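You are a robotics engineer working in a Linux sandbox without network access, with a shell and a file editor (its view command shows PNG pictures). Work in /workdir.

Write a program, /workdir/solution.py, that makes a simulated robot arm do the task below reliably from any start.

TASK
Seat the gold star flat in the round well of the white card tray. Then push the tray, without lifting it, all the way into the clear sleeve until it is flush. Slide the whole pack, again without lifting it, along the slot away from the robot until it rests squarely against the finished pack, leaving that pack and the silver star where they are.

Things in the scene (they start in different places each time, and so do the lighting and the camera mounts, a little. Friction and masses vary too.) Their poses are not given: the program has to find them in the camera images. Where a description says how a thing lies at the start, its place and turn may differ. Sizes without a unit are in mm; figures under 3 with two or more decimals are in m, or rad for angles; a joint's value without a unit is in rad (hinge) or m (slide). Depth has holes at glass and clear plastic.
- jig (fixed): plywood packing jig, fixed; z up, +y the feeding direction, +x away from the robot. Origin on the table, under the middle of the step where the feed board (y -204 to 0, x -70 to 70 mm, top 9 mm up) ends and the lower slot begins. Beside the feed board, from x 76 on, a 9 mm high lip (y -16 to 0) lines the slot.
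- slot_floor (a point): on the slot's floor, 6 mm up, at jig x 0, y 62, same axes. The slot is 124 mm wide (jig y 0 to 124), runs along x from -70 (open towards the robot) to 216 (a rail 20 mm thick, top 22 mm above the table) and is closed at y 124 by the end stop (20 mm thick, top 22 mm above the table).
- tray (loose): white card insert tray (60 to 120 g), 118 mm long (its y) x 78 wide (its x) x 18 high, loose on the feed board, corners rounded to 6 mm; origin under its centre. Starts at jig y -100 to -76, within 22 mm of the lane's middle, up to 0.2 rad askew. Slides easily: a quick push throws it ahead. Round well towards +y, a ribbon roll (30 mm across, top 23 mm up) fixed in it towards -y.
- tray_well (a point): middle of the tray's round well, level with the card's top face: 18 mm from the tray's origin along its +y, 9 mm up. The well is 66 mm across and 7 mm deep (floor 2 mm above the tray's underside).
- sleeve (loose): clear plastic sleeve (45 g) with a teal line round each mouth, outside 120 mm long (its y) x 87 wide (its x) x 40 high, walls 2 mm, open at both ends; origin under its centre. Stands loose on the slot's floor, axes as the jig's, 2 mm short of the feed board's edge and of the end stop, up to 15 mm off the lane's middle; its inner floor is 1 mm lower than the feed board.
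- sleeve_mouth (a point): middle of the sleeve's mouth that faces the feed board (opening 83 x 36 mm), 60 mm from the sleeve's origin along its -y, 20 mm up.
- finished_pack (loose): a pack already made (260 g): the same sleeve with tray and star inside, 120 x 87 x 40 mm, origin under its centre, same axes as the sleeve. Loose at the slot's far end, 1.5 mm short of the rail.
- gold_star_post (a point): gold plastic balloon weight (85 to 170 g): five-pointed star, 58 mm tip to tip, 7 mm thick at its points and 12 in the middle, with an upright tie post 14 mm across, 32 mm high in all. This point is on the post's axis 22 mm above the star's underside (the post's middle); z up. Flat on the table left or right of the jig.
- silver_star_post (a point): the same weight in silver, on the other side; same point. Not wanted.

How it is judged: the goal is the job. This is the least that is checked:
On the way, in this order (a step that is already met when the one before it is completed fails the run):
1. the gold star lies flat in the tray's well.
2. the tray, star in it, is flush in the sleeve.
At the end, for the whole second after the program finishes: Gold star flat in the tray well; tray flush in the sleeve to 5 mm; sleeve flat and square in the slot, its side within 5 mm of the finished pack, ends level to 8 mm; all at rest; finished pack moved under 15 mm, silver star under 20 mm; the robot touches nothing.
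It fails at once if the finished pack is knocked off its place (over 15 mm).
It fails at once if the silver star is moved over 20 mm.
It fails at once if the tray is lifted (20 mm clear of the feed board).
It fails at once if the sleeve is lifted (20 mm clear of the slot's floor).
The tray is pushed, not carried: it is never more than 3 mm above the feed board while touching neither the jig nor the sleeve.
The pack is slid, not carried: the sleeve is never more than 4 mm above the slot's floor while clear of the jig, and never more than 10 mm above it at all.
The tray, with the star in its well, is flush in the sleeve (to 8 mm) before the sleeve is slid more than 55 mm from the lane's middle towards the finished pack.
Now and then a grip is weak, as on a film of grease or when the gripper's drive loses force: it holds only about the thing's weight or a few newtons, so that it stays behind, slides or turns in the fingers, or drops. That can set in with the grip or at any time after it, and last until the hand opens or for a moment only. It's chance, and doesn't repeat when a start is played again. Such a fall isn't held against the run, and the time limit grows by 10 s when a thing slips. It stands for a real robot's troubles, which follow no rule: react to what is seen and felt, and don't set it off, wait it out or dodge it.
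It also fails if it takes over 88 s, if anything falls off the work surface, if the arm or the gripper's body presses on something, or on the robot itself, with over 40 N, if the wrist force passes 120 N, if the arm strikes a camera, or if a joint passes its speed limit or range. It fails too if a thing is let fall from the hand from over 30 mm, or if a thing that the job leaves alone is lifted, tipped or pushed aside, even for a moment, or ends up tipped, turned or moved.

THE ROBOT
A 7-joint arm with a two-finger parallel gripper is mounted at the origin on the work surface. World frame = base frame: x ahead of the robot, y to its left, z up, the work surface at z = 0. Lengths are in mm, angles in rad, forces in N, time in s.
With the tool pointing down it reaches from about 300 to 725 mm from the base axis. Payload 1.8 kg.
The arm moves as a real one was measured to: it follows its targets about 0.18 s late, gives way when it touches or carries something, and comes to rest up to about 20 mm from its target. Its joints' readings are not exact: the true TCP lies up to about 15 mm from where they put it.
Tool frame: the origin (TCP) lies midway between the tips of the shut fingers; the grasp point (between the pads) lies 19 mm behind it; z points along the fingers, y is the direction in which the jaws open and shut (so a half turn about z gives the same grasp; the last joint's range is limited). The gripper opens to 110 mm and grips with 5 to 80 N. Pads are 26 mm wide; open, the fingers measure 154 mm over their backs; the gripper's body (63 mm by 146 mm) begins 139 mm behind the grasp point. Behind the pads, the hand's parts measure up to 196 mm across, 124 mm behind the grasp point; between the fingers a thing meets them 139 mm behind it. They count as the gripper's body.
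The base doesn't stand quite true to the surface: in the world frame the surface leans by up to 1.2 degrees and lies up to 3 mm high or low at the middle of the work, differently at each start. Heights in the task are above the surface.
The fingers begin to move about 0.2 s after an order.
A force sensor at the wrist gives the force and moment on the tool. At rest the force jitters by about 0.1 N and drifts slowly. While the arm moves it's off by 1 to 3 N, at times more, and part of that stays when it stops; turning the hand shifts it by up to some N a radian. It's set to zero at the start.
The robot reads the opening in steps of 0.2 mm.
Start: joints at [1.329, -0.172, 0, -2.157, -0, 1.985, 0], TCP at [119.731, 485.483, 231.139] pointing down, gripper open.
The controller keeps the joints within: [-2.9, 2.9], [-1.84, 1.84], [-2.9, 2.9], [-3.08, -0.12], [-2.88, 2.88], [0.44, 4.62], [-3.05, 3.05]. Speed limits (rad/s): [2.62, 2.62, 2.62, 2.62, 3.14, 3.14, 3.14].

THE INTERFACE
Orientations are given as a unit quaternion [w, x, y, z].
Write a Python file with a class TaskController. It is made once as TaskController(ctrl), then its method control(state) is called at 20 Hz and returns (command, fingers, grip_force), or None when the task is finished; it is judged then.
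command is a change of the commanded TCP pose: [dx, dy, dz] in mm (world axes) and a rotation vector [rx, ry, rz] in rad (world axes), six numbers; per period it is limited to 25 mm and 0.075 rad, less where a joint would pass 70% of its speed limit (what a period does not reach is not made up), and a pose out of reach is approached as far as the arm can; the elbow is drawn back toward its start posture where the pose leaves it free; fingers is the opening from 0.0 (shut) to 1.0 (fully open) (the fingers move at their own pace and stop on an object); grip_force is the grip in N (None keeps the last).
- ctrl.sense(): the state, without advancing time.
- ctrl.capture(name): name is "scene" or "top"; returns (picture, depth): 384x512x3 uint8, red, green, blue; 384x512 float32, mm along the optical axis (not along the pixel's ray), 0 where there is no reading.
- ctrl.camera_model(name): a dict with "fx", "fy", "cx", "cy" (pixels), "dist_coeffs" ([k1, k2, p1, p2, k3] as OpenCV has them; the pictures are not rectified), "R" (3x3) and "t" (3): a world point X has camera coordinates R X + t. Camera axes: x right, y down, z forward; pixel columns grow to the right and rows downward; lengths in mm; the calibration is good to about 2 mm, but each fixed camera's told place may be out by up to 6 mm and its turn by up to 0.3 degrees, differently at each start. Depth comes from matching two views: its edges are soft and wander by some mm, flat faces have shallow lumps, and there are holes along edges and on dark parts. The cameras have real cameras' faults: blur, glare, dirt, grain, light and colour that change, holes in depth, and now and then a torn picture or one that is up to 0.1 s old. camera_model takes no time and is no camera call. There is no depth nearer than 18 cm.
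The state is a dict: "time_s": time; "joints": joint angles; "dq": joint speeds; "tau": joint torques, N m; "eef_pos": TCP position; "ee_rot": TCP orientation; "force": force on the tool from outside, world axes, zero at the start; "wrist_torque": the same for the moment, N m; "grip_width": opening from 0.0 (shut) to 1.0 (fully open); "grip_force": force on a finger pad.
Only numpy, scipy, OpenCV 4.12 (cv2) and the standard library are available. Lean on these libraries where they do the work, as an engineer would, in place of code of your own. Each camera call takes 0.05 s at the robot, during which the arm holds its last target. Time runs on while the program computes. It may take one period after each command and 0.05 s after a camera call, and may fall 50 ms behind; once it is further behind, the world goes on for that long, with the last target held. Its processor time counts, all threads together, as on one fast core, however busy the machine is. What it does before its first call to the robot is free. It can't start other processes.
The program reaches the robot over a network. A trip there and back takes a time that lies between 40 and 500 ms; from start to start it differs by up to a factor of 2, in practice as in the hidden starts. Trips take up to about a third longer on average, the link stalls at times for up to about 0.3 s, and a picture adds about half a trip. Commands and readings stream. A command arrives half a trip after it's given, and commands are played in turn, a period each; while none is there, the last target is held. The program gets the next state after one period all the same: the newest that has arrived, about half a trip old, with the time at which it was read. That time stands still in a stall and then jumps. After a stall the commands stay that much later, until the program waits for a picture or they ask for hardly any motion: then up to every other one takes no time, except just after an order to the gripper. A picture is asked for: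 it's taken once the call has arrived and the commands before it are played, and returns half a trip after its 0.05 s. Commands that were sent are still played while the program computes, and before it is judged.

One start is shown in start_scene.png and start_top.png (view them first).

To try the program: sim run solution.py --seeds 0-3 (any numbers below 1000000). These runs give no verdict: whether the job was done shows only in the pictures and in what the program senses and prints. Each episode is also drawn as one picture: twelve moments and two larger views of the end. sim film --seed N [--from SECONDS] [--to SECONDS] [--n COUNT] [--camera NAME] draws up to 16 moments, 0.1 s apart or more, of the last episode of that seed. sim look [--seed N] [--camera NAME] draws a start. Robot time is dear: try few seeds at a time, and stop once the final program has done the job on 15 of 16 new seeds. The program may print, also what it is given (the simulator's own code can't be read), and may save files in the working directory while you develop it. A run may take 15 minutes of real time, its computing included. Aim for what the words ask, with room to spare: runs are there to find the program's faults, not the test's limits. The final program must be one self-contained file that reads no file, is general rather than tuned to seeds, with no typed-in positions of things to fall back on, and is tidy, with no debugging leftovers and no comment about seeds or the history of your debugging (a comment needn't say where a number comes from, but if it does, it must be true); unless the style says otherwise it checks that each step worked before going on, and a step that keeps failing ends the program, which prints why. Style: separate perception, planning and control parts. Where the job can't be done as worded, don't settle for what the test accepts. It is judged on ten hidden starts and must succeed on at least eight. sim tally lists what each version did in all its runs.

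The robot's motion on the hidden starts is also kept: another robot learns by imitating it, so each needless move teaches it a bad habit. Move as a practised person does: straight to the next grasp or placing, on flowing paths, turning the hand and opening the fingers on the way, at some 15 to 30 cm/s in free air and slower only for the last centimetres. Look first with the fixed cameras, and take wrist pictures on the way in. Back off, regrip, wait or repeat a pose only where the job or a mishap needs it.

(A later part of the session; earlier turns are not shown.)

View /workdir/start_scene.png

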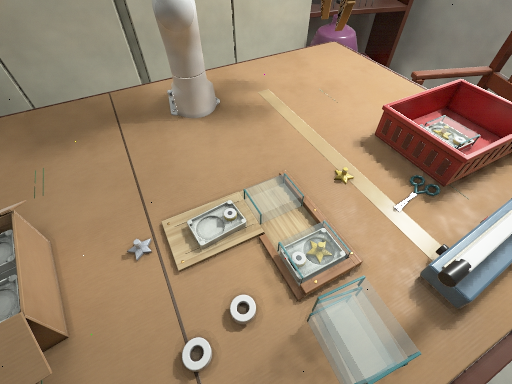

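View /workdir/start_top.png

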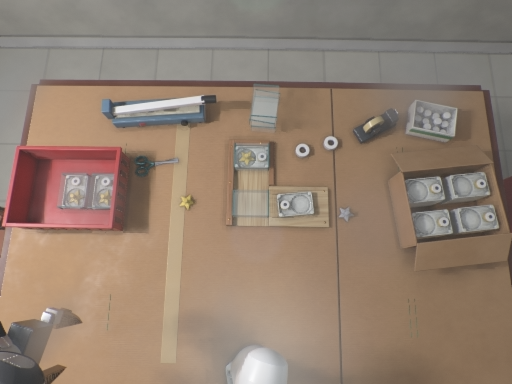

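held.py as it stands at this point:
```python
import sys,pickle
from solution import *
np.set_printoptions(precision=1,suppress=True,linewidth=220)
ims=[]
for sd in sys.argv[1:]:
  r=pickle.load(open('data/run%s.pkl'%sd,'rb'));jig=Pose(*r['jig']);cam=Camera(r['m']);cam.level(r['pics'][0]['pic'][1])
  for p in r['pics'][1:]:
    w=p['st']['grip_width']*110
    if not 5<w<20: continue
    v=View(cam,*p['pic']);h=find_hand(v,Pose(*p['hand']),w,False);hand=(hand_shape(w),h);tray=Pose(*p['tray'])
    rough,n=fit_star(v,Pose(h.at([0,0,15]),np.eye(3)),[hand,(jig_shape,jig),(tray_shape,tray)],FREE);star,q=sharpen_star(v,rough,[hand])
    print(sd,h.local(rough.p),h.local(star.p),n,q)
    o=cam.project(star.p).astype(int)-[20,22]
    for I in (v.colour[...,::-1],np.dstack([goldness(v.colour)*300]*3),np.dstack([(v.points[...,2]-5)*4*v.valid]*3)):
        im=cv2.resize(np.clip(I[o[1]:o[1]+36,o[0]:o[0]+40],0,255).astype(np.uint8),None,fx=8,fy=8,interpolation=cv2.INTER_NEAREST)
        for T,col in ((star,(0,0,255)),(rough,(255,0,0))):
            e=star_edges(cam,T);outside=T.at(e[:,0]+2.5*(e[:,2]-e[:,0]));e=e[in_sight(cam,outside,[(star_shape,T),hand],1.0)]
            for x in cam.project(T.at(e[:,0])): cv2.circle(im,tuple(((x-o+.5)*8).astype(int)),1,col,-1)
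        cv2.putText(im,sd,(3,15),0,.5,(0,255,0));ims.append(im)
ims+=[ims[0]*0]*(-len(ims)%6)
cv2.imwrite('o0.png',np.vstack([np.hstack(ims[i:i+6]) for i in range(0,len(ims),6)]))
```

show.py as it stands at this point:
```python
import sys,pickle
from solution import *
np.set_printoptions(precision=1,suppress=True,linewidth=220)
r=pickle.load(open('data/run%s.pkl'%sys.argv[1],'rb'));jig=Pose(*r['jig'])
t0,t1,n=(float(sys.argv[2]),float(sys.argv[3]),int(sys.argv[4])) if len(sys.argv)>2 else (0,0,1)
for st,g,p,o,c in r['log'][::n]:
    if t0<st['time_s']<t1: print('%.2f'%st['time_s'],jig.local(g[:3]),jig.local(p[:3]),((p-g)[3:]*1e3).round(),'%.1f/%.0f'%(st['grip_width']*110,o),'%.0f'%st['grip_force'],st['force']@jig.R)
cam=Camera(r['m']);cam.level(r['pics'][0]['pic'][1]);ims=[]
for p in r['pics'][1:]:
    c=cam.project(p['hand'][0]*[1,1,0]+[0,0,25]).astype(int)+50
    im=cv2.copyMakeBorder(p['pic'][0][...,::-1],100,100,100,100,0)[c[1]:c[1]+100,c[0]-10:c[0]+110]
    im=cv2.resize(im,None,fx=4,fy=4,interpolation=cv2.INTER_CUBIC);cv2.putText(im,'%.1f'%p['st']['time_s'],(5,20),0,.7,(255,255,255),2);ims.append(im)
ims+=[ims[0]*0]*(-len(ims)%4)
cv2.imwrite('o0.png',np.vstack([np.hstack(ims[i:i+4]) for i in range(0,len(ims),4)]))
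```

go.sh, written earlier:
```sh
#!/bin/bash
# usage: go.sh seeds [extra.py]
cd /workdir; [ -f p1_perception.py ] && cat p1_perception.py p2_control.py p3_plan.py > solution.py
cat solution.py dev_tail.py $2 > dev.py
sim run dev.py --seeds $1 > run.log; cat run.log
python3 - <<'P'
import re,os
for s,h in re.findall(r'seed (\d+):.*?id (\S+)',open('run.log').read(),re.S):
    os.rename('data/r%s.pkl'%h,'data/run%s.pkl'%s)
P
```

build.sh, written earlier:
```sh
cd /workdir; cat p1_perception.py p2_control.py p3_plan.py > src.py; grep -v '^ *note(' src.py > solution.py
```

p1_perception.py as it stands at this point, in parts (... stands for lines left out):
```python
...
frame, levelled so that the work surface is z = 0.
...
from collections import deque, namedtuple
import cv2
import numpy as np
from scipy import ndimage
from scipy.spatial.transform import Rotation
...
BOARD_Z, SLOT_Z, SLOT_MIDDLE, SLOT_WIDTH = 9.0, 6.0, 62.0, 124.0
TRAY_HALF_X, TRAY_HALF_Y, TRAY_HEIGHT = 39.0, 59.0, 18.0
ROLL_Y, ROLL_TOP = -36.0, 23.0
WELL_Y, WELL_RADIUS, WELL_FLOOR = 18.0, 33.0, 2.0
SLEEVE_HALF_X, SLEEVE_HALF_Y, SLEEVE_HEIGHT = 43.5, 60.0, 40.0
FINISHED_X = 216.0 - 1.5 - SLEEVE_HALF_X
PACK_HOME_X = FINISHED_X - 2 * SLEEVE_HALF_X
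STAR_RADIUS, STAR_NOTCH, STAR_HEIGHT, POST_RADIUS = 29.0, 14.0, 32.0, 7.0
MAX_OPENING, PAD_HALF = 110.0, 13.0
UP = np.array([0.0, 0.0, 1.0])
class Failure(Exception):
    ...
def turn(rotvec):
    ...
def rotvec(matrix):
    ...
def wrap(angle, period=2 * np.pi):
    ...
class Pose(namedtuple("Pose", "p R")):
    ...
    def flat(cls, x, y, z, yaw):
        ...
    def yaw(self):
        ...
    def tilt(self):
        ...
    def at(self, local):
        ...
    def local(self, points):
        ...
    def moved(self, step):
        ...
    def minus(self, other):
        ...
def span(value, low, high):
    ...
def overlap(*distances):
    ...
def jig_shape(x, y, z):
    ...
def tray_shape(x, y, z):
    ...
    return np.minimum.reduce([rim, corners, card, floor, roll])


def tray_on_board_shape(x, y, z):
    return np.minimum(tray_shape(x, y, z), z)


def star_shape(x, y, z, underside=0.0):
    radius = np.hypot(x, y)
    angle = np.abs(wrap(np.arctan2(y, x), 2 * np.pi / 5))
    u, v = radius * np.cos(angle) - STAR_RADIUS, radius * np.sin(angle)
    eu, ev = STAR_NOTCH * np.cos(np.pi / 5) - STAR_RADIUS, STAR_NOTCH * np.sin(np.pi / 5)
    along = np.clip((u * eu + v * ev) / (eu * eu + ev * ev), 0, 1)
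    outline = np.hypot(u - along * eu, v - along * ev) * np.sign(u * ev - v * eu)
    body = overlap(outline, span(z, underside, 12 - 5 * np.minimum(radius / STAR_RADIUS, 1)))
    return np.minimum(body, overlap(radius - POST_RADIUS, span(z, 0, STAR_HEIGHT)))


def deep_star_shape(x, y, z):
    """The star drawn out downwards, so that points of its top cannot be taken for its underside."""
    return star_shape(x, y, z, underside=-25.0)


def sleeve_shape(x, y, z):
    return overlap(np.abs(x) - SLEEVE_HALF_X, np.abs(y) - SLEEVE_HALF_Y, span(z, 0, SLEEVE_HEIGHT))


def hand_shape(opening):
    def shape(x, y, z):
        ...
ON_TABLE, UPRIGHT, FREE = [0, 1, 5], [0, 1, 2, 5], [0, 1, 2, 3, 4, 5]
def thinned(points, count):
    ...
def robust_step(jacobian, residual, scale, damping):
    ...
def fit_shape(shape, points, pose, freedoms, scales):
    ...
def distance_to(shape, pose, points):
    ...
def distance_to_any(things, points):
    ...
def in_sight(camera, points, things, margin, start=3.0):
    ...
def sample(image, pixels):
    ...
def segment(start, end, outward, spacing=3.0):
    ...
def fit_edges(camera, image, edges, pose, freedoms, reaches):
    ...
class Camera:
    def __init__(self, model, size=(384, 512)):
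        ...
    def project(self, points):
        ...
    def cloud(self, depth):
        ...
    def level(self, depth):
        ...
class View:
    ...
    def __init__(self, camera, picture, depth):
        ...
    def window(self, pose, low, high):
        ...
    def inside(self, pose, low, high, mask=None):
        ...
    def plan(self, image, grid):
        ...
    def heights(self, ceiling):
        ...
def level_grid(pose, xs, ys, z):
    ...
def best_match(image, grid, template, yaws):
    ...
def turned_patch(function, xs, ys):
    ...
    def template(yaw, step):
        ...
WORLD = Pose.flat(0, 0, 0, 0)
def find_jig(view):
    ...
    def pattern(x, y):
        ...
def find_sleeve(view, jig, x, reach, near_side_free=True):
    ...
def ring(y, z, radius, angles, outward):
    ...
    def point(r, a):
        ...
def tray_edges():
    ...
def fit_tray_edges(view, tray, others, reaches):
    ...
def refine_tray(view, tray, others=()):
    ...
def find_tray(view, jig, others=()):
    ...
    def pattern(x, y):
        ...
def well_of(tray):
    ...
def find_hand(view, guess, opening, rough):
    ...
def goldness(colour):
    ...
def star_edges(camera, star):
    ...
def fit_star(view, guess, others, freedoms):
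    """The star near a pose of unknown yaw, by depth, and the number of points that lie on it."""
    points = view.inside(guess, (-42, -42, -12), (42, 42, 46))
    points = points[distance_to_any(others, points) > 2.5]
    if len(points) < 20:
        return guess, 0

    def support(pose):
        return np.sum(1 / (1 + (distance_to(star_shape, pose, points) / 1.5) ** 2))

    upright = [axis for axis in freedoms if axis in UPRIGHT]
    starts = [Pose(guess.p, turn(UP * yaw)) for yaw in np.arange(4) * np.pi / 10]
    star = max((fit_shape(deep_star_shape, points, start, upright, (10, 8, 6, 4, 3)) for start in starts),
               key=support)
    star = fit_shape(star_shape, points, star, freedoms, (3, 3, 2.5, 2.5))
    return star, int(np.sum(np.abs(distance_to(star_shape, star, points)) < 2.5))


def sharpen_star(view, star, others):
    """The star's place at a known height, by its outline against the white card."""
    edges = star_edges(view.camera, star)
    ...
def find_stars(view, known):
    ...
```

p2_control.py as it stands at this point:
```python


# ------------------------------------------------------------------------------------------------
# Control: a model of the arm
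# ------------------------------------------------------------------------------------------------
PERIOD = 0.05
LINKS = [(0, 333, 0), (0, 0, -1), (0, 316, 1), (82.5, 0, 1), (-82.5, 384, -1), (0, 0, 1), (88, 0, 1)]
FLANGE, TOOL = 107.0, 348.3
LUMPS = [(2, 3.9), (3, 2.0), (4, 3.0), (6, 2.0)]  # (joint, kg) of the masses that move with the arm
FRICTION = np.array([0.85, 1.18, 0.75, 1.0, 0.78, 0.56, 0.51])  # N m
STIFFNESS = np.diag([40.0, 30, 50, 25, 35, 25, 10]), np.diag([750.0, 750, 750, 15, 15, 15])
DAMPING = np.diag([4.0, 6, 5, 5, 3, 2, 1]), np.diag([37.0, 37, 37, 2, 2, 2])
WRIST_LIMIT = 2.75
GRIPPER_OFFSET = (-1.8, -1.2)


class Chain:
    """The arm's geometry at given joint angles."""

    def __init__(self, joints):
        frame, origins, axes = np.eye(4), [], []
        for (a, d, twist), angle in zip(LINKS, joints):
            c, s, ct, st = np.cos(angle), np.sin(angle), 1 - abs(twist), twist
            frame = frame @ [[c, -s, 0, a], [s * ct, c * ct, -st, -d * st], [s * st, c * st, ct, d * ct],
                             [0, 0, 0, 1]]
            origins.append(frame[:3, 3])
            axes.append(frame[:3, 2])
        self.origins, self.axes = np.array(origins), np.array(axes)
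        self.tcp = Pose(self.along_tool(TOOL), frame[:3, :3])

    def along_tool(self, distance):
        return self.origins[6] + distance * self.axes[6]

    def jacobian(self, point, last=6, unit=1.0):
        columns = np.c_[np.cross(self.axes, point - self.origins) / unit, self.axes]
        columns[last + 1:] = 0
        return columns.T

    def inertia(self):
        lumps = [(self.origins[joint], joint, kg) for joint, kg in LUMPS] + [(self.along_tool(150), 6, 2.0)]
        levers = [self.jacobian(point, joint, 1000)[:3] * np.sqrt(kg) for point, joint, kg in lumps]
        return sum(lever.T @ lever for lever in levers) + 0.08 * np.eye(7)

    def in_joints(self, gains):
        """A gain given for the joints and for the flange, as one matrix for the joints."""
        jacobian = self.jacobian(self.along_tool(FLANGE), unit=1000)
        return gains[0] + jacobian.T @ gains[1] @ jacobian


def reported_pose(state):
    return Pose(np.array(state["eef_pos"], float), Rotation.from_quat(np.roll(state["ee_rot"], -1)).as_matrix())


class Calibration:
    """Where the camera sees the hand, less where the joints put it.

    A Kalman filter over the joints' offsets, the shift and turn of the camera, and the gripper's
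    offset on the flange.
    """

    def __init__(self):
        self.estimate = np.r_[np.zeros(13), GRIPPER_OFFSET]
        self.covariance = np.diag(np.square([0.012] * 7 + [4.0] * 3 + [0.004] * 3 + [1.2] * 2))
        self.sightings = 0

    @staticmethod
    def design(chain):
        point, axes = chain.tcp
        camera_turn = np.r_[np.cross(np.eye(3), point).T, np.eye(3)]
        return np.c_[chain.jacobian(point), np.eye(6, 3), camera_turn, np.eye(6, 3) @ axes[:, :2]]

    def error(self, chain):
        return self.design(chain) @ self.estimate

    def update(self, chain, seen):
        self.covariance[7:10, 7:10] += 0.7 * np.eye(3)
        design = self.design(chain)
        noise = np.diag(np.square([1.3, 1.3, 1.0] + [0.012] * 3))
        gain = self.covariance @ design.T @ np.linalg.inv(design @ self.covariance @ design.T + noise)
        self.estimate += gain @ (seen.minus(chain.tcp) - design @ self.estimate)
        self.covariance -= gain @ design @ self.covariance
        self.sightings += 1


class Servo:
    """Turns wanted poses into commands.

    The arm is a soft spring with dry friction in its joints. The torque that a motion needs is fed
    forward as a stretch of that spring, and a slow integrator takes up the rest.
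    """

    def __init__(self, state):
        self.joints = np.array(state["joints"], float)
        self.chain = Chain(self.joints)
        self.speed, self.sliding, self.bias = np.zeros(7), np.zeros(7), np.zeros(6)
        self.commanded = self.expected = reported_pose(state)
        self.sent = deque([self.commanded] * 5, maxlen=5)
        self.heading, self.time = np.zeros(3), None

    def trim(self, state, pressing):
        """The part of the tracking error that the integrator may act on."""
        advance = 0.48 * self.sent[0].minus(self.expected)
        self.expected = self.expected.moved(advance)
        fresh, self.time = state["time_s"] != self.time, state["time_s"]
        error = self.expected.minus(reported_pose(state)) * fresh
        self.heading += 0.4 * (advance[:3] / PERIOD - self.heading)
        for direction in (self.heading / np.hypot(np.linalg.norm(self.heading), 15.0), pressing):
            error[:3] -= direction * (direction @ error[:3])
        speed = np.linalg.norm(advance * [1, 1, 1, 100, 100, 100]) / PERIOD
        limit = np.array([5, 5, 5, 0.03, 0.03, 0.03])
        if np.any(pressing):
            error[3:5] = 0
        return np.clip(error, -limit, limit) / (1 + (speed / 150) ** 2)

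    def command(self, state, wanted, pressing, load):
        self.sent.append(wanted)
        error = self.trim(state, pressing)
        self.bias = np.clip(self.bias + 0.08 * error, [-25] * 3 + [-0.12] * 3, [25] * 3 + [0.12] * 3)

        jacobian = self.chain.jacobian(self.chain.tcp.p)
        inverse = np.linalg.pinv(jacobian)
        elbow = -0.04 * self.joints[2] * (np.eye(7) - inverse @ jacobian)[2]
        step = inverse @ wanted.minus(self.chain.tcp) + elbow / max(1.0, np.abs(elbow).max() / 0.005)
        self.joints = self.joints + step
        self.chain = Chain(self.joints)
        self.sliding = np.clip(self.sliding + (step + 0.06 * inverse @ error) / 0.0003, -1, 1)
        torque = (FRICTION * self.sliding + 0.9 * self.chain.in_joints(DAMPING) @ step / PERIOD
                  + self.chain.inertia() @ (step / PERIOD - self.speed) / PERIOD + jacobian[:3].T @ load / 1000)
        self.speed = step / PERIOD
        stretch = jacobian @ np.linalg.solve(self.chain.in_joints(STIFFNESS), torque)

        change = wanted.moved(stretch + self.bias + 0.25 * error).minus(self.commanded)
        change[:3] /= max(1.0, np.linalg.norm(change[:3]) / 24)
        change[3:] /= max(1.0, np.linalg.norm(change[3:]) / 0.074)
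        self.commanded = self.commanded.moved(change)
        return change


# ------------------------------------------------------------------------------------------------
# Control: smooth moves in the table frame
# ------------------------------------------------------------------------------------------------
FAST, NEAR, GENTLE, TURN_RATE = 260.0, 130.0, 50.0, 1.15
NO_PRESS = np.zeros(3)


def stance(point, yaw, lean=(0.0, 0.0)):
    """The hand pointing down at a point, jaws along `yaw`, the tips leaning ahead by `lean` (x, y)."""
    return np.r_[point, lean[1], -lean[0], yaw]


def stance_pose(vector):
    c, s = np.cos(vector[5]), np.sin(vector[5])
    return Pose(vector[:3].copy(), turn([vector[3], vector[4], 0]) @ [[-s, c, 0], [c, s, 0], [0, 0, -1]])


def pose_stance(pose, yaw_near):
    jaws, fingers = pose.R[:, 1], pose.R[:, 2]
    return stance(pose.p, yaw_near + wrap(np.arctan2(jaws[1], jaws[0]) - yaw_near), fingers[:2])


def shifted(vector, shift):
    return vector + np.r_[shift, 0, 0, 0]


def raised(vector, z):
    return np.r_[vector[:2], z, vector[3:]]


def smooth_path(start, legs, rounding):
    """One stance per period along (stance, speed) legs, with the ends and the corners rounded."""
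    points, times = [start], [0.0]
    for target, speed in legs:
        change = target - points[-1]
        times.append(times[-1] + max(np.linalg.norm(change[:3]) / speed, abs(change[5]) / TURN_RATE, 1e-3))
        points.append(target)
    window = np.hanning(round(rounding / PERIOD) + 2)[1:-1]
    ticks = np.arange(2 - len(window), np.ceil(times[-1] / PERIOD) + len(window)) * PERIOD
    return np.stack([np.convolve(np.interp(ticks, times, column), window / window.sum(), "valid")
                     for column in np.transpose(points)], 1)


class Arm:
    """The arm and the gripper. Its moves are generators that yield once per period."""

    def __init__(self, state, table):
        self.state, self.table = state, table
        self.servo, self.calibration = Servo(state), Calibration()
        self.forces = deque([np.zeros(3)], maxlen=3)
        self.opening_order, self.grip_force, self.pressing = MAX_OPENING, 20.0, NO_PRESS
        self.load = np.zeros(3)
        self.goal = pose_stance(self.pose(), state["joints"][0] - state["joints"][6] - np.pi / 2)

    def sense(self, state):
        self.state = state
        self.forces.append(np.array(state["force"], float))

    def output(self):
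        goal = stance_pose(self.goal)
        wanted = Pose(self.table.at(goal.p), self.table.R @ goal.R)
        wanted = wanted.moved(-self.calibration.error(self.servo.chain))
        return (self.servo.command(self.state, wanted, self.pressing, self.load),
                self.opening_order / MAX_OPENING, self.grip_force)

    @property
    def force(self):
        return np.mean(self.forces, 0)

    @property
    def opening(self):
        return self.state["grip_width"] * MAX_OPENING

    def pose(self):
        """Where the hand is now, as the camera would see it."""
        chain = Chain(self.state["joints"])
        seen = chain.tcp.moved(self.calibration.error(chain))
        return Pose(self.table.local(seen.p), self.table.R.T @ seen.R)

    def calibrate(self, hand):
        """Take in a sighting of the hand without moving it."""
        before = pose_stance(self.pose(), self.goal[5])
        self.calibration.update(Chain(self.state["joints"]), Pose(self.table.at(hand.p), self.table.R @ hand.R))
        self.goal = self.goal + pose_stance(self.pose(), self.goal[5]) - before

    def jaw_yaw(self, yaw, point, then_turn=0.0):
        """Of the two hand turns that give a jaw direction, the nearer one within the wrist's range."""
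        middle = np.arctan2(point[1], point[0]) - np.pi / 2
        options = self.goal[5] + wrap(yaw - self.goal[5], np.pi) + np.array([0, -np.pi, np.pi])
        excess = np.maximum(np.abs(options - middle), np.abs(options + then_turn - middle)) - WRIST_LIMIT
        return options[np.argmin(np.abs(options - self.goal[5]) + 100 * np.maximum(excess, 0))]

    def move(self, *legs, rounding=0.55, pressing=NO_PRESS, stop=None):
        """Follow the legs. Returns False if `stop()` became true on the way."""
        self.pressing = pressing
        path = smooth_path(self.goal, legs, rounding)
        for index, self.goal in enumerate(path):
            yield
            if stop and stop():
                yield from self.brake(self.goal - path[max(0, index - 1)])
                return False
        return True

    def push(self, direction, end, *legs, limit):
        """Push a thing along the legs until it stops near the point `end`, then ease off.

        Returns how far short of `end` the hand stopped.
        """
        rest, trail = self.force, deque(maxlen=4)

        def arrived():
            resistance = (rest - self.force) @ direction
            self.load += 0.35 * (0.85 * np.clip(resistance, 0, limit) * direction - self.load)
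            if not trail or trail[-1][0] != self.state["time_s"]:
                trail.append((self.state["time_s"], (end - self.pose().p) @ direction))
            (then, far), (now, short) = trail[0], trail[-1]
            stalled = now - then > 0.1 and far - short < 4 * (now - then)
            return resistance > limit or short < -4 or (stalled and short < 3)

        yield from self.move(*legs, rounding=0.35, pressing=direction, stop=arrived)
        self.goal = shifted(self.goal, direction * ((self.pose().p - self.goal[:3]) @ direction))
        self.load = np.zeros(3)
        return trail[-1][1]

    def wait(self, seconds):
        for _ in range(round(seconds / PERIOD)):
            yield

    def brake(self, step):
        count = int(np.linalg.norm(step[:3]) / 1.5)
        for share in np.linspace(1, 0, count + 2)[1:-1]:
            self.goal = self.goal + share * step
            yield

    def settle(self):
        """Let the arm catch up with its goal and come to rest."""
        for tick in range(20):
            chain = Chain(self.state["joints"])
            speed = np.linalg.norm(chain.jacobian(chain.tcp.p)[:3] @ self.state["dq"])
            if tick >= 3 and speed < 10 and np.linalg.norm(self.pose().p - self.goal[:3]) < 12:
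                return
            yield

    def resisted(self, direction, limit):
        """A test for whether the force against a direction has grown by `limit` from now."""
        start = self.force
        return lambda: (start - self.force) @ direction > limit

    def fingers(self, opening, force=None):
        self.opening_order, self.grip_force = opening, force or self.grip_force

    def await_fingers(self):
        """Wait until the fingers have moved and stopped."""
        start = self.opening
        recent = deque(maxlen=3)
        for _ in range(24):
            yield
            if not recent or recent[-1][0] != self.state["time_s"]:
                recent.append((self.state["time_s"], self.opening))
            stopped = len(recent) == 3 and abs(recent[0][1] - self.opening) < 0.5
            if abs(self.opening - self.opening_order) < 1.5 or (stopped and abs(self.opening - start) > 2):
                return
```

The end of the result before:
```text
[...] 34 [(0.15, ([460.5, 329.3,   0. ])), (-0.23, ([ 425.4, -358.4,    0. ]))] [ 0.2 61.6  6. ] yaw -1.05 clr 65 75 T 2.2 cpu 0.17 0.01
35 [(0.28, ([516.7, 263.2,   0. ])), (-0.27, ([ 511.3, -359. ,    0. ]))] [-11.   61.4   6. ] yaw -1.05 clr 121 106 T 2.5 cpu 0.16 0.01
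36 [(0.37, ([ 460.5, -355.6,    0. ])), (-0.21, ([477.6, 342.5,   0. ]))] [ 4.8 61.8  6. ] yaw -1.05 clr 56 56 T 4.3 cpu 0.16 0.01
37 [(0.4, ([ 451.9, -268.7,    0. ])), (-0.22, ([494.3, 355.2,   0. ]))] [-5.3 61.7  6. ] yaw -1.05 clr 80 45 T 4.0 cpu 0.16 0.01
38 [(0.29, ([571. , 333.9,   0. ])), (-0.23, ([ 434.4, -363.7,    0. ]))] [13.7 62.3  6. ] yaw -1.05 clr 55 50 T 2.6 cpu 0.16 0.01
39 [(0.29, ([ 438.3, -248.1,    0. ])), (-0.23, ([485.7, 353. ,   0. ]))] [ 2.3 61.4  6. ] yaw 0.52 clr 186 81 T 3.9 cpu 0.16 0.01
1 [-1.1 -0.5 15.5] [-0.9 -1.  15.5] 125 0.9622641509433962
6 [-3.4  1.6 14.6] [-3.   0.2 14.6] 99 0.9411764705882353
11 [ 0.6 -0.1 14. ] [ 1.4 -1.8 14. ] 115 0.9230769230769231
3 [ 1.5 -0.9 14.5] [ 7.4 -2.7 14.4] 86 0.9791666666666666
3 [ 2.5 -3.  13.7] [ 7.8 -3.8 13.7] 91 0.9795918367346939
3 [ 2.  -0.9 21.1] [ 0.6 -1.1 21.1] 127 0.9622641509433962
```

```bash
cd /workdir; python3 - <<'E'
s=open('p1_perception.py').read()
a=s.index("def deep_star_shape");b=s.index("def sleeve_shape")
s=s[:a]+s[b:]
s=s.replace("def star_shape(x, y, z, underside=0.0):","def star_shape(x, y, z):").replace("span(z, underside, 12","span(z, 0, 12")
a=s.index("    def support(pose)");b=s.index("    star = fit_shape(star_shape, points, star, freedoms")
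s=s[:a]+'''    def support(pose):
        on_top = pose.local(points)[:, 2] > 4
        return np.sum(on_top / (1 + (distance_to(star_shape, pose, points) / 1.5) ** 2))

    upright = [axis for axis in freedoms if axis in UPRIGHT]
    starts = [Pose(guess.p - drop * UP, turn(UP * yaw))
              for drop in ((0, 9) if 2 in freedoms else (0,)) for yaw in np.arange(3) * 2 * np.pi / 15]
    star = max((fit_shape(star_shape, points, start, upright, (10, 8, 6, 4, 3)) for start in starts), key=support)
'''+s[b:]
s=s.replace("(-42, -42, -12), (42, 42, 46)","(-42, -42, -14), (42, 42, 46)")
open('p1_perception.py','w').write(s)
E
sed -i 's/WRIST_LIMIT = 2.75/WRIST_LIMIT = 2.4/' p2_control.py; bash build.sh; python3 held.py 1 6 11 3; ./go.sh 0,20,21,24 | cut -c1-170
```

```text
1 [-0.9 -0.5 15.9] [-1.2 -0.6 15.9] 124 0.9629629629629629
6 [-3.1  1.7 15.1] [-3.4  0.5 15.2] 99 0.96
11 [ 1.3  0.4 14.5] [ 1.1 -1.8 14.5] 112 0.94
3 [ 3.2 -3.9 23. ] [-0.4 -2.7 23.1] 124 0.9807692307692307
3 [ 2.6 -4.  22.6] [-0.6 -3.8 22.6] 139 1.0
3 [ 2.3 -1.  21.5] [ 0.3 -1.  21.6] 127 0.9433962264150944
seed 0: ran (25.72 s, 0.16 s of it while the program computed)
  peaks (forces smoothed over 0.04 s; joint_speed as a share of its limit): {'wrist_N': 12.18, 'joint_speed': 0.32}
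  printed:
      0.0 survey [434.75  85.77   0.  ] -0.122 1.000 0.878 [ -1.59 -94.91   9.  ] [(0.15, array([463.02, 353.48,   0.  ])), (-0.24, array([ 450.45, -378.06,    0.  ]))]
      2.8 hand [-7.92 -1.42  1.76] [ 4.18 21.87 -7.03]
      4.4 grasp [ 1.14 -0.04 -0.68] 10.204 29.995 [ 0.41 -0.27  0.84]
      7.0 hand [-1.46  3.06  1.59] [18.72 13.9  -1.8 ]
      7.0 held [ 1.47  0.2  15.62] [-1.85 -1.02 15.65] tilt [0.02 0.03 0.35] 91 0.755
      8.6 down [ 0.31 -0.01 -1.1 ] [-0.17 -0.64  0.44] 10.204
      9.5 hand [-1.42 -1.9   0.5 ] [-1.83 18.22 -5.18]
      9.5 tray [ -1.15 -95.18   9.  ] 0.232 fit 0.750 moved [ 0.4  -0.32  0.  ]
      9.5 seated? [ 0.4  -1.91 -1.96] [ 0.02 -0.02] 0.022 140 colour [ 0.53 -1.72  0.  ] 1.799 0.962
     12.0 tray grip [ 0.11 -0.64  0.05] 76.154 11.994 [-0.12 -1.38  0.73]
     12.8 hand [ 3.23  1.72 -0.81] [19.7  -7.83  8.6 ]
     12.8 tray [  7.5  -73.25   9.  ] 0.007 fit 0.701 moved [-1.6  -1.07  0.  ]
     12.8 lined -1.902 0.007 [-0.31 -2.56  1.34] 13.440
     14.0 nose in True [-0.44 -3.79  1.99] [-0.67 -2.28  1.56]
     18.1 pushed; short -0.927 [ -0.2  -10.03   0.34]
     23.0 slid; short -0.667 [-3.03  0.14  1.64]
     24.1 hand [-0.65  1.95  0.49] [23.32  8.73  1.59]
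     24.1 pack [85.17 63.07  6.  ] -0.004 1.000 tray [0.04 0.2  2.  ] 0.795
    Done: gap to the finished pack 0.0 mm, pack askew -0.004 rad, tray 0.2 mm from flush.
    id -2353_-3342
seed 20: ran (27.83 s, 0.15 s of it while the program computed)
  peaks (forces smoothed over 0.04 s; joint_speed as a share of its limit): {'wrist_N': 11.87, 'joint_speed': 0.51}
  printed:
      0.0 survey [456.7   92.18   0.  ] 0.000 1.000 0.846 [ -9.04 -99.42   9.  ] [(0.35, array([ 523.35, -401.07,    0.  ])), (-0.24, array([484.2 , 333.31,   0.  ]))]
      5.0 hand [-1.6   8.09 -8.15] [25.21 16.65 -8.94]
      6.6 grasp [-0.27  1.56 -1.55] 10.452 29.999 [0.12 0.32 0.73]
      9.3 hand [-3.   -0.22  0.75] [ 9.92  4.7  -2.92]
      9.3 held [-0.55 -2.26 14.02] [-0.77 -1.87 14.02] tilt [ 0.09  0.02 -0.06] 86 0.938
     10.9 down [1.44 2.42 0.82] [-0.63  0.07  3.05] 10.452
     12.0 hand [ 0.76  1.96 -0.53] [14.68 -2.09 -8.11]
     12.0 tray [ -8.64 -99.65   9.  ] 0.119 fit 0.776 moved [ 0.4  -0.23  0.  ]
     12.0 seated? [ 2.21  3.3  -1.24] [ 0.03 -0.  ] 0.030 154 colour [1.05 0.92 0.  ] 1.392 0.945
     14.3 tray grip [ 0.23 -0.1   0.82] 76.154 12.002 [ 0.46 -0.38  0.54]
     15.2 hand [ 0.77 -2.79 -0.17] [ 4.45 -2.44  4.79]
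     15.2 tray [ -2.6  -75.48   9.  ] -0.002 fit 0.681 moved [ 1.31 -3.48  0.  ]
     15.2 lined 0.606 -0.002 [ 0.46 -2.5   1.57] 14.764
     16.5 nose in True [ 0.3  -4.48  2.18] [ 0.5  -2.24  0.34]
     20.4 pushed; short 0.697 [  0.83 -10.11   2.06]
     25.4 slid; short 2.307 [-3.94 -0.46  1.42]
     26.4 hand [ 0.67  2.13 -0.  ] [15.63  3.75 -0.67]
     26.4 pack [84.23 63.8   6.  ] -0.008 1.000 tray [0.7  0.41 2.  ] 0.776
    Done: gap to the finished pack 0.0 mm, pack askew -0.008 rad, tray 0.4 mm from flush.
    id -2870_-3275
seed 21: ran (28.2 s, 0.23 s of it while the program computed)
  peaks (forces smoothed over 0.04 s; joint_speed as a share of its limit): {'wrist_N': 11.68, 'joint_speed': 0.47}
  printed:
      0.0 survey [465.86 129.72   0.  ] -0.103 1.000 0.910 [  0.84 -92.04   9.  ] [(0.26, array([ 494.46, -389.22,    0.  ])), (-0.14, array([455.11, 361.55,   0.  ]))]
      5.3 hand [-1.34 10.37 -5.19] [34.88 17.   -3.95]
      6.9 grasp [-0.22  0.82 -0.31] 10.204 30.002 [0.06 0.13 0.26]
      9.6 hand [-2.22  1.36  3.76] [10.91  4.91 -1.95]
      9.6 held [-0.45 -0.96 15.22] [ 0.34 -0.48 15.22] tilt [ 0.02  0.04 -0.24] 106 0.896
     11.2 down [1.87 1.21 0.73] [-1.2   0.19  3.89] 10.204
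     12.3 hand [ 0.5   2.61 -0.01] [17.04  1.   -7.47]
     12.3 tray [  1.15 -91.59   9.  ] -2.856 fit 0.880 moved [0.36 0.42 0.  ]
     12.3 seated? [ 1.6  -1.41 -1.4 ] [-0.02  0.01] 0.022 169 colour [1.03 0.5  0.  ] 1.142 0.964
     14.6 tray grip [ 0.33 -0.02  1.33] 77.647 11.998 [-0.22  0.37  0.84]
     15.4 hand [-0.35 -2.31  0.03] [  6.44   0.39 -20.45]
     15.4 tray [  4.61 -74.73   9.  ] -3.128 fit 0.814 moved [ 1.24 -2.87  0.  ]
     15.4 lined 0.771 0.014 [ 0.22 -1.39  1.41] 15.332
     16.7 nose in True [-3.62 -3.86  2.11] [-0.12 -1.39  0.99]
     20.7 pushed; short 0.296 [-1.4  -9.38  1.28]
     25.7 slid; short 1.592 [-3.73 -0.01  1.29]
     26.7 hand [0.66 1.43 0.21] [19.06  1.81  1.25]
     26.7 pack [84.81 63.22  6.  ] -0.003 1.000 tray [0.77 0.92 2.  ] 0.821
    Done: gap to the finished pack 0.0 mm, pack askew -0.003 rad, tray 0.9 mm from flush.
    id -2922_-3076
seed 24: ran (28.22 s, 0.16 s of it while the program computed)
  peaks (forces smoothed over 0.04 s; joint_speed as a share of its limit): {'wrist_N': 11.92, 'joint_speed': 0.45}
  printed:
      0.0 survey [525.34 -52.92   0.  ] 0.005 1.000 0.968 [   4.7  -129.25    9.  ] [(0.37, array([ 393.85, -264.88,    0.  ])), (-0.13, array([398.39, 297.58,   0.  ]))]
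      4.6 hand [-1.36 11.12 -5.81] [21.25 17.39 -8.24]
      6.2 grasp [ 0.4   1.3  -1.25] 10.452 30.065 [-1.02 -0.1   1.41]
      8.3 hand [-1.05 -2.57 -0.51] [-7.55  2.41 -3.58]
      8.3 held [-0.35 -1.77 14.15] [ 0.24 -3.39 14.14] tilt [0.04 0.03 0.62] 157 0.942
      9.8 down [ 1.19 -1.44 -0.18] [-0.69  0.03  1.27] 10.452
     10.8 hand [ 0.2   3.83 -0.55] [ 8.59 -1.35 -2.31]
     10.8 tray [   5.02 -129.15    9.  ] -2.964 fit 0.935 moved [0.32 0.1  0.  ]
     10.8 seated? [ 0.79 -3.14 -0.85] [0.01 0.02] 0.021 268 colour [ 1.29 -3.05  0.  ] 3.313 1.000
     13.5 tray grip [ 0.39 -0.64 -0.62] 77.647 11.995 [-0.06 -0.04  0.77]
     14.8 hand [ 0.78 -4.44 -0.44] [-9.52 -4.27  8.18]
     14.8 tray [  2.56 -75.2    9.  ] -3.131 fit 0.922 moved [ 0.52 -3.19  0.  ]
     14.8 lined 0.730 0.011 [ 1.06 -1.27  1.17] 13.258
     16.0 nose in True [-0.07 -3.    1.51] [ 0.38 -1.4   0.68]
     20.0 pushed; short 0.381 [ 1.79 -9.43 -0.59]
     25.4 slid; short -1.782 [-4.86 -0.81  2.84]
     26.6 hand [-1.43  2.1  -0.9 ] [18.4   5.62 -2.46]
     26.6 pack [85.73 63.8   6.  ] -0.003 1.000 tray [-0.19  0.68  2.  ] 0.897
    Done: gap to the finished pack 0.0 mm, pack askew -0.003 rad, tray 0.7 mm from flush.
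    id -2445_-3307
seed 0 drawn, picture: /workdir/pics/film_59_0.png
seed 20 drawn, picture: /workdir/pics/film_59_20.png
seed 21 drawn, picture: /workdir/pics/film_59_21.png
seed 24 drawn, picture: /workdir/pics/film_59_24.png
4 run
```

```bash
cd /workdir; python3 show.py 20 8.6 11 2;echo;  python3 show.py 24 7.6 9.9 2; echo; python3 show.py 21 9.0 11.3 2; echo; python3 show.py 21 15 20 3; python3 held.py 0 20 21 24
```

View /workdir/o0.png

```text
8.61 [  -6.6 -106.3   67.2] [   7.6 -161.1   67.9] [  3.  -3. 206.] 10.5/0 30 [ 0.3 -0.4 -2.2]
8.72 [ -9.5 -90.9  63.3] [   2.  -134.    67.9] [  1.  -2. 159.] 10.5/0 30 [ 0.2  0.  -1.6]
8.82 [-10.9 -83.5  58.6] [  -2.7 -111.4   66.9] [ -1.  -2. 102.] 10.5/0 30 [-0.7  0.2 -0.9]
8.92 [-11.2 -81.6  55.2] [ -6.4 -94.3  63.6] [-2. -2. 52.] 10.5/0 30 [-0.5  1.4 -0.8]
9.02 [-11.3 -81.6  54.1] [ -9.5 -86.5  59.3] [-2. -2. 28.] 10.5/0 30 [ 0.1  1.3 -1.9]
9.12 [-11.3 -81.6  54. ] [-11.7 -85.5  56.3] [-2. -2. 23.] 10.5/0 30 [ 0.8 -0.9 -1.7]
9.21 [-11.3 -81.6  54. ] [-12.9 -85.4  55.3] [-2. -1. 23.] 10.5/0 30 [ 0.6 -0.3 -1.5]
9.46 [-13.8 -81.8  54.3] [-16.5 -85.4  55.4] [-2.  2. 16.] 10.5/0 30 [ 0.9 -0.4 -1.3]
9.56 [-13.5 -82.1  52.6] [-16.8 -85.2  55.2] [-1.  3. 12.] 10.5/0 30 [ 0.9 -0.4 -1.2]
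9.66 [-12.9 -82.5  49.5] [-16.9 -84.9  55. ] [-1.  4.  9.] 10.5/0 30 [ 0.3 -0.6 -1.4]
9.76 [-12.3 -82.9  46.1] [-16.1 -84.1  53.9] [1. 3. 6.] 10.5/0 30 [ 0.4 -0.5 -0.7]
9.86 [-11.7 -83.3  42.7] [-15.  -82.9  51.4] [3. 2. 4.] 10.5/0 30 [ 0.5 -0.6 -1. ]
9.96 [-11.3 -83.6  39.4] [-14.1 -81.9  48.1] [4. 1. 4.] 10.5/0 30 [ 0.6  0.  -1.1]
10.06 [-11.3 -83.6  36.2] [-13.4 -81.5  44.6] [6. 1. 4.] 10.5/0 30 [ 0.8 -0.7 -1.3]
10.16 [-11.3 -83.6  33. ] [-12.8 -81.1  41.2] [7. 1. 4.] 10.5/0 30 [-0.1 -0.4 -2.1]
10.26 [-11.3 -83.6  29.8] [-11.9 -81.   38.1] [ 8. -1.  3.] 10.5/0 30 [ 0.8 -0.6 -1.4]
10.36 [-11.3 -83.6  26.6] [-10.9 -81.1  35.2] [ 9. -3.  2.] 10.5/0 30 [ 0.5 -0.9 -1. ]
10.46 [-11.3 -83.6  23.8] [-10.4 -81.3  32.2] [10. -3.  1.] 10.5/0 30 [ 0.6 -0.6 -0.9]
10.56 [-11.3 -83.6  22.3] [-10.1 -81.5  29.1] [11. -3. -0.] 10.5/0 30 [ 0.8 -0.4 -1.4]
10.66 [-11.3 -83.6  22. ] [-10.  -81.6  26.3] [12. -3. -1.] 10.5/0 30 [0.3 0.5 0.1]
10.76 [-11.3 -83.6  22. ] [ -9.9 -81.1  25.8] [12. -3. -0.] 10.5/0 30 [-0.4 -0.1  2.8]
10.86 [-11.3 -83.6  22. ] [ -9.8 -81.2  25.8] [12. -3. -0.] 10.5/32 30 [-0.8 -0.   3.2]
10.96 [-11.3 -83.6  22. ] [ -9.8 -81.2  25.9] [12. -3. -0.] 10.5/32 30 [-0.7  0.3  2.6]

7.62 [   7.8 -147.    54.6] [  -2.6 -152.4   61.1] [-8. -1. 31.] 10.5/0 30 [ 1.   1.1 -1. ]
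7.72 [   7.8 -147.    54. ] [   3.5 -149.1   56.1] [-6. -4. 17.] 10.5/0 30 [ 1.   0.9 -1.7]
7.82 [   7.8 -147.    54. ] [   4.4 -148.4   52.5] [-5. -3. 18.] 10.5/0 30 [-0.1  0.5 -2.1]
7.92 [   7.8 -147.    54. ] [   4.2 -148.3   51.6] [-5. -2. 18.] 10.5/0 30 [-0.2  0.2 -1.5]
8.02 [   7.8 -147.    54. ] [   4.4 -147.6   52.1] [-4. -0. 18.] 10.5/0 30 [ 0.2  0.3 -1. ]
8.12 [   7.8 -147.    54. ] [   4.9 -146.5   53. ] [-3.  1. 16.] 10.5/0 30 [ 0.3  0.4 -1.6]
8.22 [   7.8 -147.    54. ] [   5.8 -145.7   53.8] [-2.  1. 14.] 10.5/0 30 [ 0.3  0.2 -1.7]
8.45 [   7.2 -149.1   53.4] [   6.1 -147.7   54.2] [-0. -0.  8.] 10.5/0 30 [ 0.2  0.2 -1.6]
8.55 [   7.2 -149.3   51.6] [   6.  -148.1   54.2] [-0. -0.  7.] 10.5/0 30 [-0.   0.4 -1.8]
8.65 [   7.4 -149.6   48.5] [   5.9 -148.3   54.2] [-1.  0.  6.] 10.5/0 30 [ 0.2  0.7 -1.4]
8.75 [   7.5 -149.9   45. ] [   6.2 -149.3   53.1] [-4.  1.  5.] 10.5/0 30 [ 0.3  0.5 -1.1]
8.85 [   7.6 -150.2   41.6] [   7.7 -149.5   49.9] [-4. -2.  5.] 10.5/0 30 [ 0.6  0.2 -1. ]
8.95 [   7.7 -150.3   38.3] [   8.9 -149.9   45.8] [-4. -5.  4.] 10.5/0 30 [-0.   0.7 -2.1]
9.05 [   7.7 -150.3   35.1] [   9.7 -150.4   41.9] [-4. -6.  4.] 10.5/0 30 [-0.   0.4 -1.8]
9.15 [   7.7 -150.3   31.9] [   9.9 -150.8   38.5] [-4. -6.  3.] 10.5/0 30 [ 0.   0.6 -1.7]
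9.25 [   7.7 -150.3   28.7] [   9.6 -151.    35.5] [-5. -4.  3.] 10.5/0 30 [ 0.5  0.4 -1.9]
9.35 [   7.7 -150.3   25.6] [   9.4 -151.2   32.7] [-5. -3.  2.] 10.5/0 30 [ 0.2  0.5 -1.2]
9.45 [   7.7 -150.3   23.2] [   9.3 -151.5   29.9] [-6. -3.  2.] 10.5/0 30 [ 0.1  0.2 -1.2]
9.55 [   7.7 -150.3   22.2] [   9.  -151.7   26.9] [-6. -3.  1.] 10.5/0 30 [ 0.5  0.3 -1.1]
9.65 [   7.7 -150.3   22.2] [   8.8 -151.8   24.9] [-7. -3.  1.] 10.5/0 30 [-2.6  0.8  3.1]
9.75 [   7.7 -150.3   22.2] [   8.8 -151.8   25. ] [-6. -3.  1.] 10.5/0 30 [-1.   0.3  2. ]
9.85 [   7.7 -150.3   22.2] [   8.9 -151.8   25. ] [-5. -3.  0.] 10.5/32 30 [-0.7 -0.   1.1]

9.01 [   7.1 -115.3   62. ] [  17.7 -159.8   67.8] [ -5.  -1. 142.] 10.2/0 30 [ 0.4  0.  -1.6]
9.11 [   6.1 -110.2   57.5] [  13.5 -137.1   66.3] [-5. -2. 85.] 10.2/0 30 [ 0.1  1.  -1.1]
9.21 [   5.9 -109.3   54.7] [   9.9 -121.4   63. ] [-6. -2. 42.] 10.2/0 30 [ 0.1  2.7 -1.3]
9.31 [   5.9 -109.3   54. ] [   7.1 -114.    59.3] [-6. -3. 26.] 10.2/0 30 [-0.1  1.3 -1.1]
9.41 [   5.9 -109.3   54. ] [   5.4 -113.3   56.5] [-6. -2. 24.] 10.2/0 30 [ 0.2 -0.5 -1.8]
9.51 [   5.9 -109.3   54. ] [   4.4 -113.4   55.4] [-6. -1. 23.] 10.2/0 30 [-0.1 -0.4 -1.1]
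9.78 [   4.  -108.4   56.7] [   1.3 -112.9   57.4] [-5.  3. 13.] 10.2/0 30 [-0.  -0.3 -1.1]
9.88 [   4.1 -108.5   55. ] [   1.1 -113.    57. ] [-5.  4. 10.] 10.2/0 30 [-0.  -0.2 -1.7]
9.97 [   4.5 -108.8   51.9] [   0.9 -112.8   56.7] [-3.  4. 10.] 10.2/0 30 [ 0.1 -0.6 -1.6]
10.07 [   4.8 -109.1   48.4] [   1.4 -111.8   55.9] [-2.  3.  8.] 10.2/0 30 [ 0.2  0.1 -1.3]
10.17 [   5.2 -109.4   44.9] [   2.2 -110.5   53.9] [0. 2. 6.] 10.2/0 30 [ 0.  -0.9 -1. ]
10.28 [   5.4 -109.6   41.6] [   3.1 -109.9   50.6] [-1.  1.  6.] 10.2/0 30 [-0.2 -0.1 -1. ]
10.38 [   5.5 -109.6   38.3] [   3.8 -110.2   47.2] [-5.  1.  6.] 10.2/0 30 [-0.1  0.  -0.9]
10.47 [   5.5 -109.6   35.1] [   4.8 -110.2   43.9] [-5. -0.  5.] 10.2/0 30 [-0.2 -0.4 -1.2]
10.57 [   5.5 -109.6   31.9] [   6.  -110.    40.8] [-4. -2.  4.] 10.2/0 30 [ 0.2  0.1 -1.5]
10.68 [   5.5 -109.6   28.7] [   6.8 -109.8   37.7] [-3. -3.  3.] 10.2/0 30 [ 0.1 -0.2 -0.8]
10.78 [   5.5 -109.6   25.7] [   7.2 -109.4   34.6] [-2. -3.  2.] 10.2/0 30 [ 0.1 -0.2 -0.9]
10.88 [   5.5 -109.6   23.8] [   7.4 -109.1   31.5] [-1. -3.  2.] 10.2/0 30 [ 0.2 -0.1 -1.3]
10.97 [   5.5 -109.6   23.2] [   7.2 -108.7   28.4] [-1. -2.  1.] 10.2/0 30 [-0.3  0.1 -1.2]
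11.07 [   5.5 -109.6   23.2] [   7.2 -108.2   26.9] [-0. -3.  1.] 10.2/0 30 [-1.1 -0.8  3.7]
11.18 [   5.5 -109.6   23.2] [   7.2 -108.2   26.9] [-0. -3.  1.] 10.2/0 30 [-1.2 -0.1  3.9]
11.28 [   5.5 -109.6   23.2] [   7.2 -108.2   27. ] [-0. -3.  1.] 10.2/32 30 [-1.1 -0.   2.6]

15.09 [   3.6 -107.6   13.3] [   9.7 -122.6   15.3] [ -5.   1. 112.] 77.6/0 12 [-0.5 -1.   1.8]
15.24 [   3.4 -107.1   13.3] [   6.8 -114.3   15.3] [-6. -0. 24.] 77.6/0 12 [-0.4 -0.6  1.6]
15.39 [   3.4 -107.1   13.3] [   6.  -112.2   15.3] [-6. -1. 13.] 77.6/0 12 [ 0.1 -1.4  1.6]
15.70 [   3.4 -107.8   13.3] [   6.  -113.7   15.3] [-5. -1. 15.] 77.6/0 12 [ 0.4 -1.   1.5]
15.85 [   3.7 -104.1   13.3] [   5.9 -113.6   15.3] [-4. -1. 12.] 77.6/0 12 [ 0.5 -1.7  1.9]
16.00 [  3.9 -98.5  13.3] [   5.6 -111.4   15.3] [-4. -1.  5.] 77.6/0 12 [ 0.  -2.3  1.3]
16.15 [  3.9 -91.3  13.3] [   4.7 -105.1   15.4] [-4. -1.  2.] 77.6/0 12 [-0.1 -1.4  0.8]
16.30 [  3.9 -83.8  13.3] [  2.9 -97.7  15.4] [-5.  1.  1.] 77.6/0 12 [ 0.9 -2.   1.4]
16.45 [  3.9 -77.6  13.3] [  1.4 -90.9  15.4] [-5.  2.  1.] 77.6/0 12 [-0.2 -1.6  0.9]
16.60 [  3.9 -76.   13.3] [  0.6 -83.8  15.4] [-5.  2.  1.] 77.6/0 12 [ 0.2 -1.5  0.9]
16.75 [  3.9 -76.   13.3] [  0.8 -79.2  15.4] [-5.  2.  2.] 77.6/98 12 [-0.3 -1.4  1.3]
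16.90 [  3.9 -77.3  13.3] [  0.9 -78.7  15.4] [-6.  4.  2.] 77.6/98 12 [-0.7 -1.2  1.4]
17.05 [  3.7 -89.2  13.5] [  1.1 -78.7  15.3] [-18.   6.   3.] 91.3/98 0 [ 0.  -0.2  0.3]
17.20 [   3.4 -108.4   13.8] [  2.8 -77.9  15. ] [-25.   3.   9.] 97.8/98 0 [-0.1  1.1  0.6]
17.35 [   3.1 -123.    14. ] [  4.5 -89.2  13.4] [-17.   3.  12.] 98.1/98 0 [-0.   0.4 -0.7]
17.50 [   3.1 -126.    14. ] [   5.7 -109.4   11.8] [-6.  3.  7.] 98.1/98 0 [ 1.1 -0.8 -0.1]
17.65 [   3.1 -126.    14. ] [   5.9 -121.8   11.6] [-3.  3. -2.] 98.1/44 0 [ 0.3 -1.4  0.1]
17.80 [   3.1 -126.    14. ] [   4.9 -122.6   12.3] [-3.  2. -3.] 98.1/44 0 [-0.1 -0.1  0.2]
17.95 [   3.1 -126.    14. ] [   3.7 -122.8   13.1] [-3.  2. -3.] 62.7/44 0 [-0.2 -0.3  0. ]
18.10 [   3.1 -125.9   14. ] [   3.1 -122.7   13.8] [-2.  1.  1.] 44.8/44 0 [-0.2 -0.1  0.1]
18.25 [   3.1 -123.    14. ] [   2.9 -122.4   14. ] [-1.  0.  3.] 44.0/44 0 [-0.3 -0.4  0.2]
18.40 [   3.1 -116.    14. ] [   2.9 -122.4   14. ] [-1.  0.  1.] 44.0/44 0 [-0.4 -0.6  0.2]
18.55 [   3.1 -107.3   14. ] [   2.6 -119.7   14.1] [-1.  1. -3.] 44.0/44 0 [ 0.2 -0.6  0.1]
18.70 [  3.1 -96.5  14. ] [   1.7 -113.2   14.1] [-2.  1. -4.] 44.0/44 0 [-0.3 -0.3  0.4]
18.85 [  3.1 -85.2  14. ] [   0.7 -104.2   14.3] [-3.  2. -3.] 44.0/44 0 [ 0.2 -1.6 -0.7]
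19.00 [  3.1 -74.   14. ] [  0.4 -94.1  14.3] [-4.  2. -3.] 44.0/44 0 [ 0.7 -1.3 -0.2]
19.15 [  3.1 -62.8  14. ] [  1.  -82.8  14.3] [-3.  1. -2.] 44.0/44 0 [-0.5 -1.3 -0.3]
19.30 [  3.1 -51.5  14. ] [  1.5 -70.8  14.2] [-3.  2. -1.] 44.0/44 0 [-0.3 -1.1  0.4]
19.45 [  3.1 -40.2  14. ] [  2.2 -61.   14.4] [-5.  2.  1.] 44.0/44 1 [ 0.3 -2.9  0.5]
19.60 [  3.1 -29.   14. ] [  2.9 -54.4  14.6] [-7.  3. -1.] 44.0/44 2 [-0.6 -4.3  1.2]
19.75 [  3.1 -18.1  14. ] [  2.7 -44.2  14.7] [-7.  4. -2.] 44.0/44 2 [ 0.6 -3.9  0.1]
19.90 [  3.1 -10.6  14. ] [  2.9 -32.2  14.4] [-8.  3. -1.] 44.0/44 3 [ 0.5 -6.   1.9]
0 [ 2.   0.3 16.1] [-1.2 -0.1 16.2] 88 0.7755102040816326
20 [ 0.1  0.1 14.1] [-0.5  0.4 14.1] 86 0.9148936170212766
21 [-0.2 -1.5 15.9] [ 0.7 -1.  15.9] 107 0.8958333333333334
24 [ 0.1 -1.2 14. ] [ 0.7 -2.6 14. ] 159 0.9423076923076923
```

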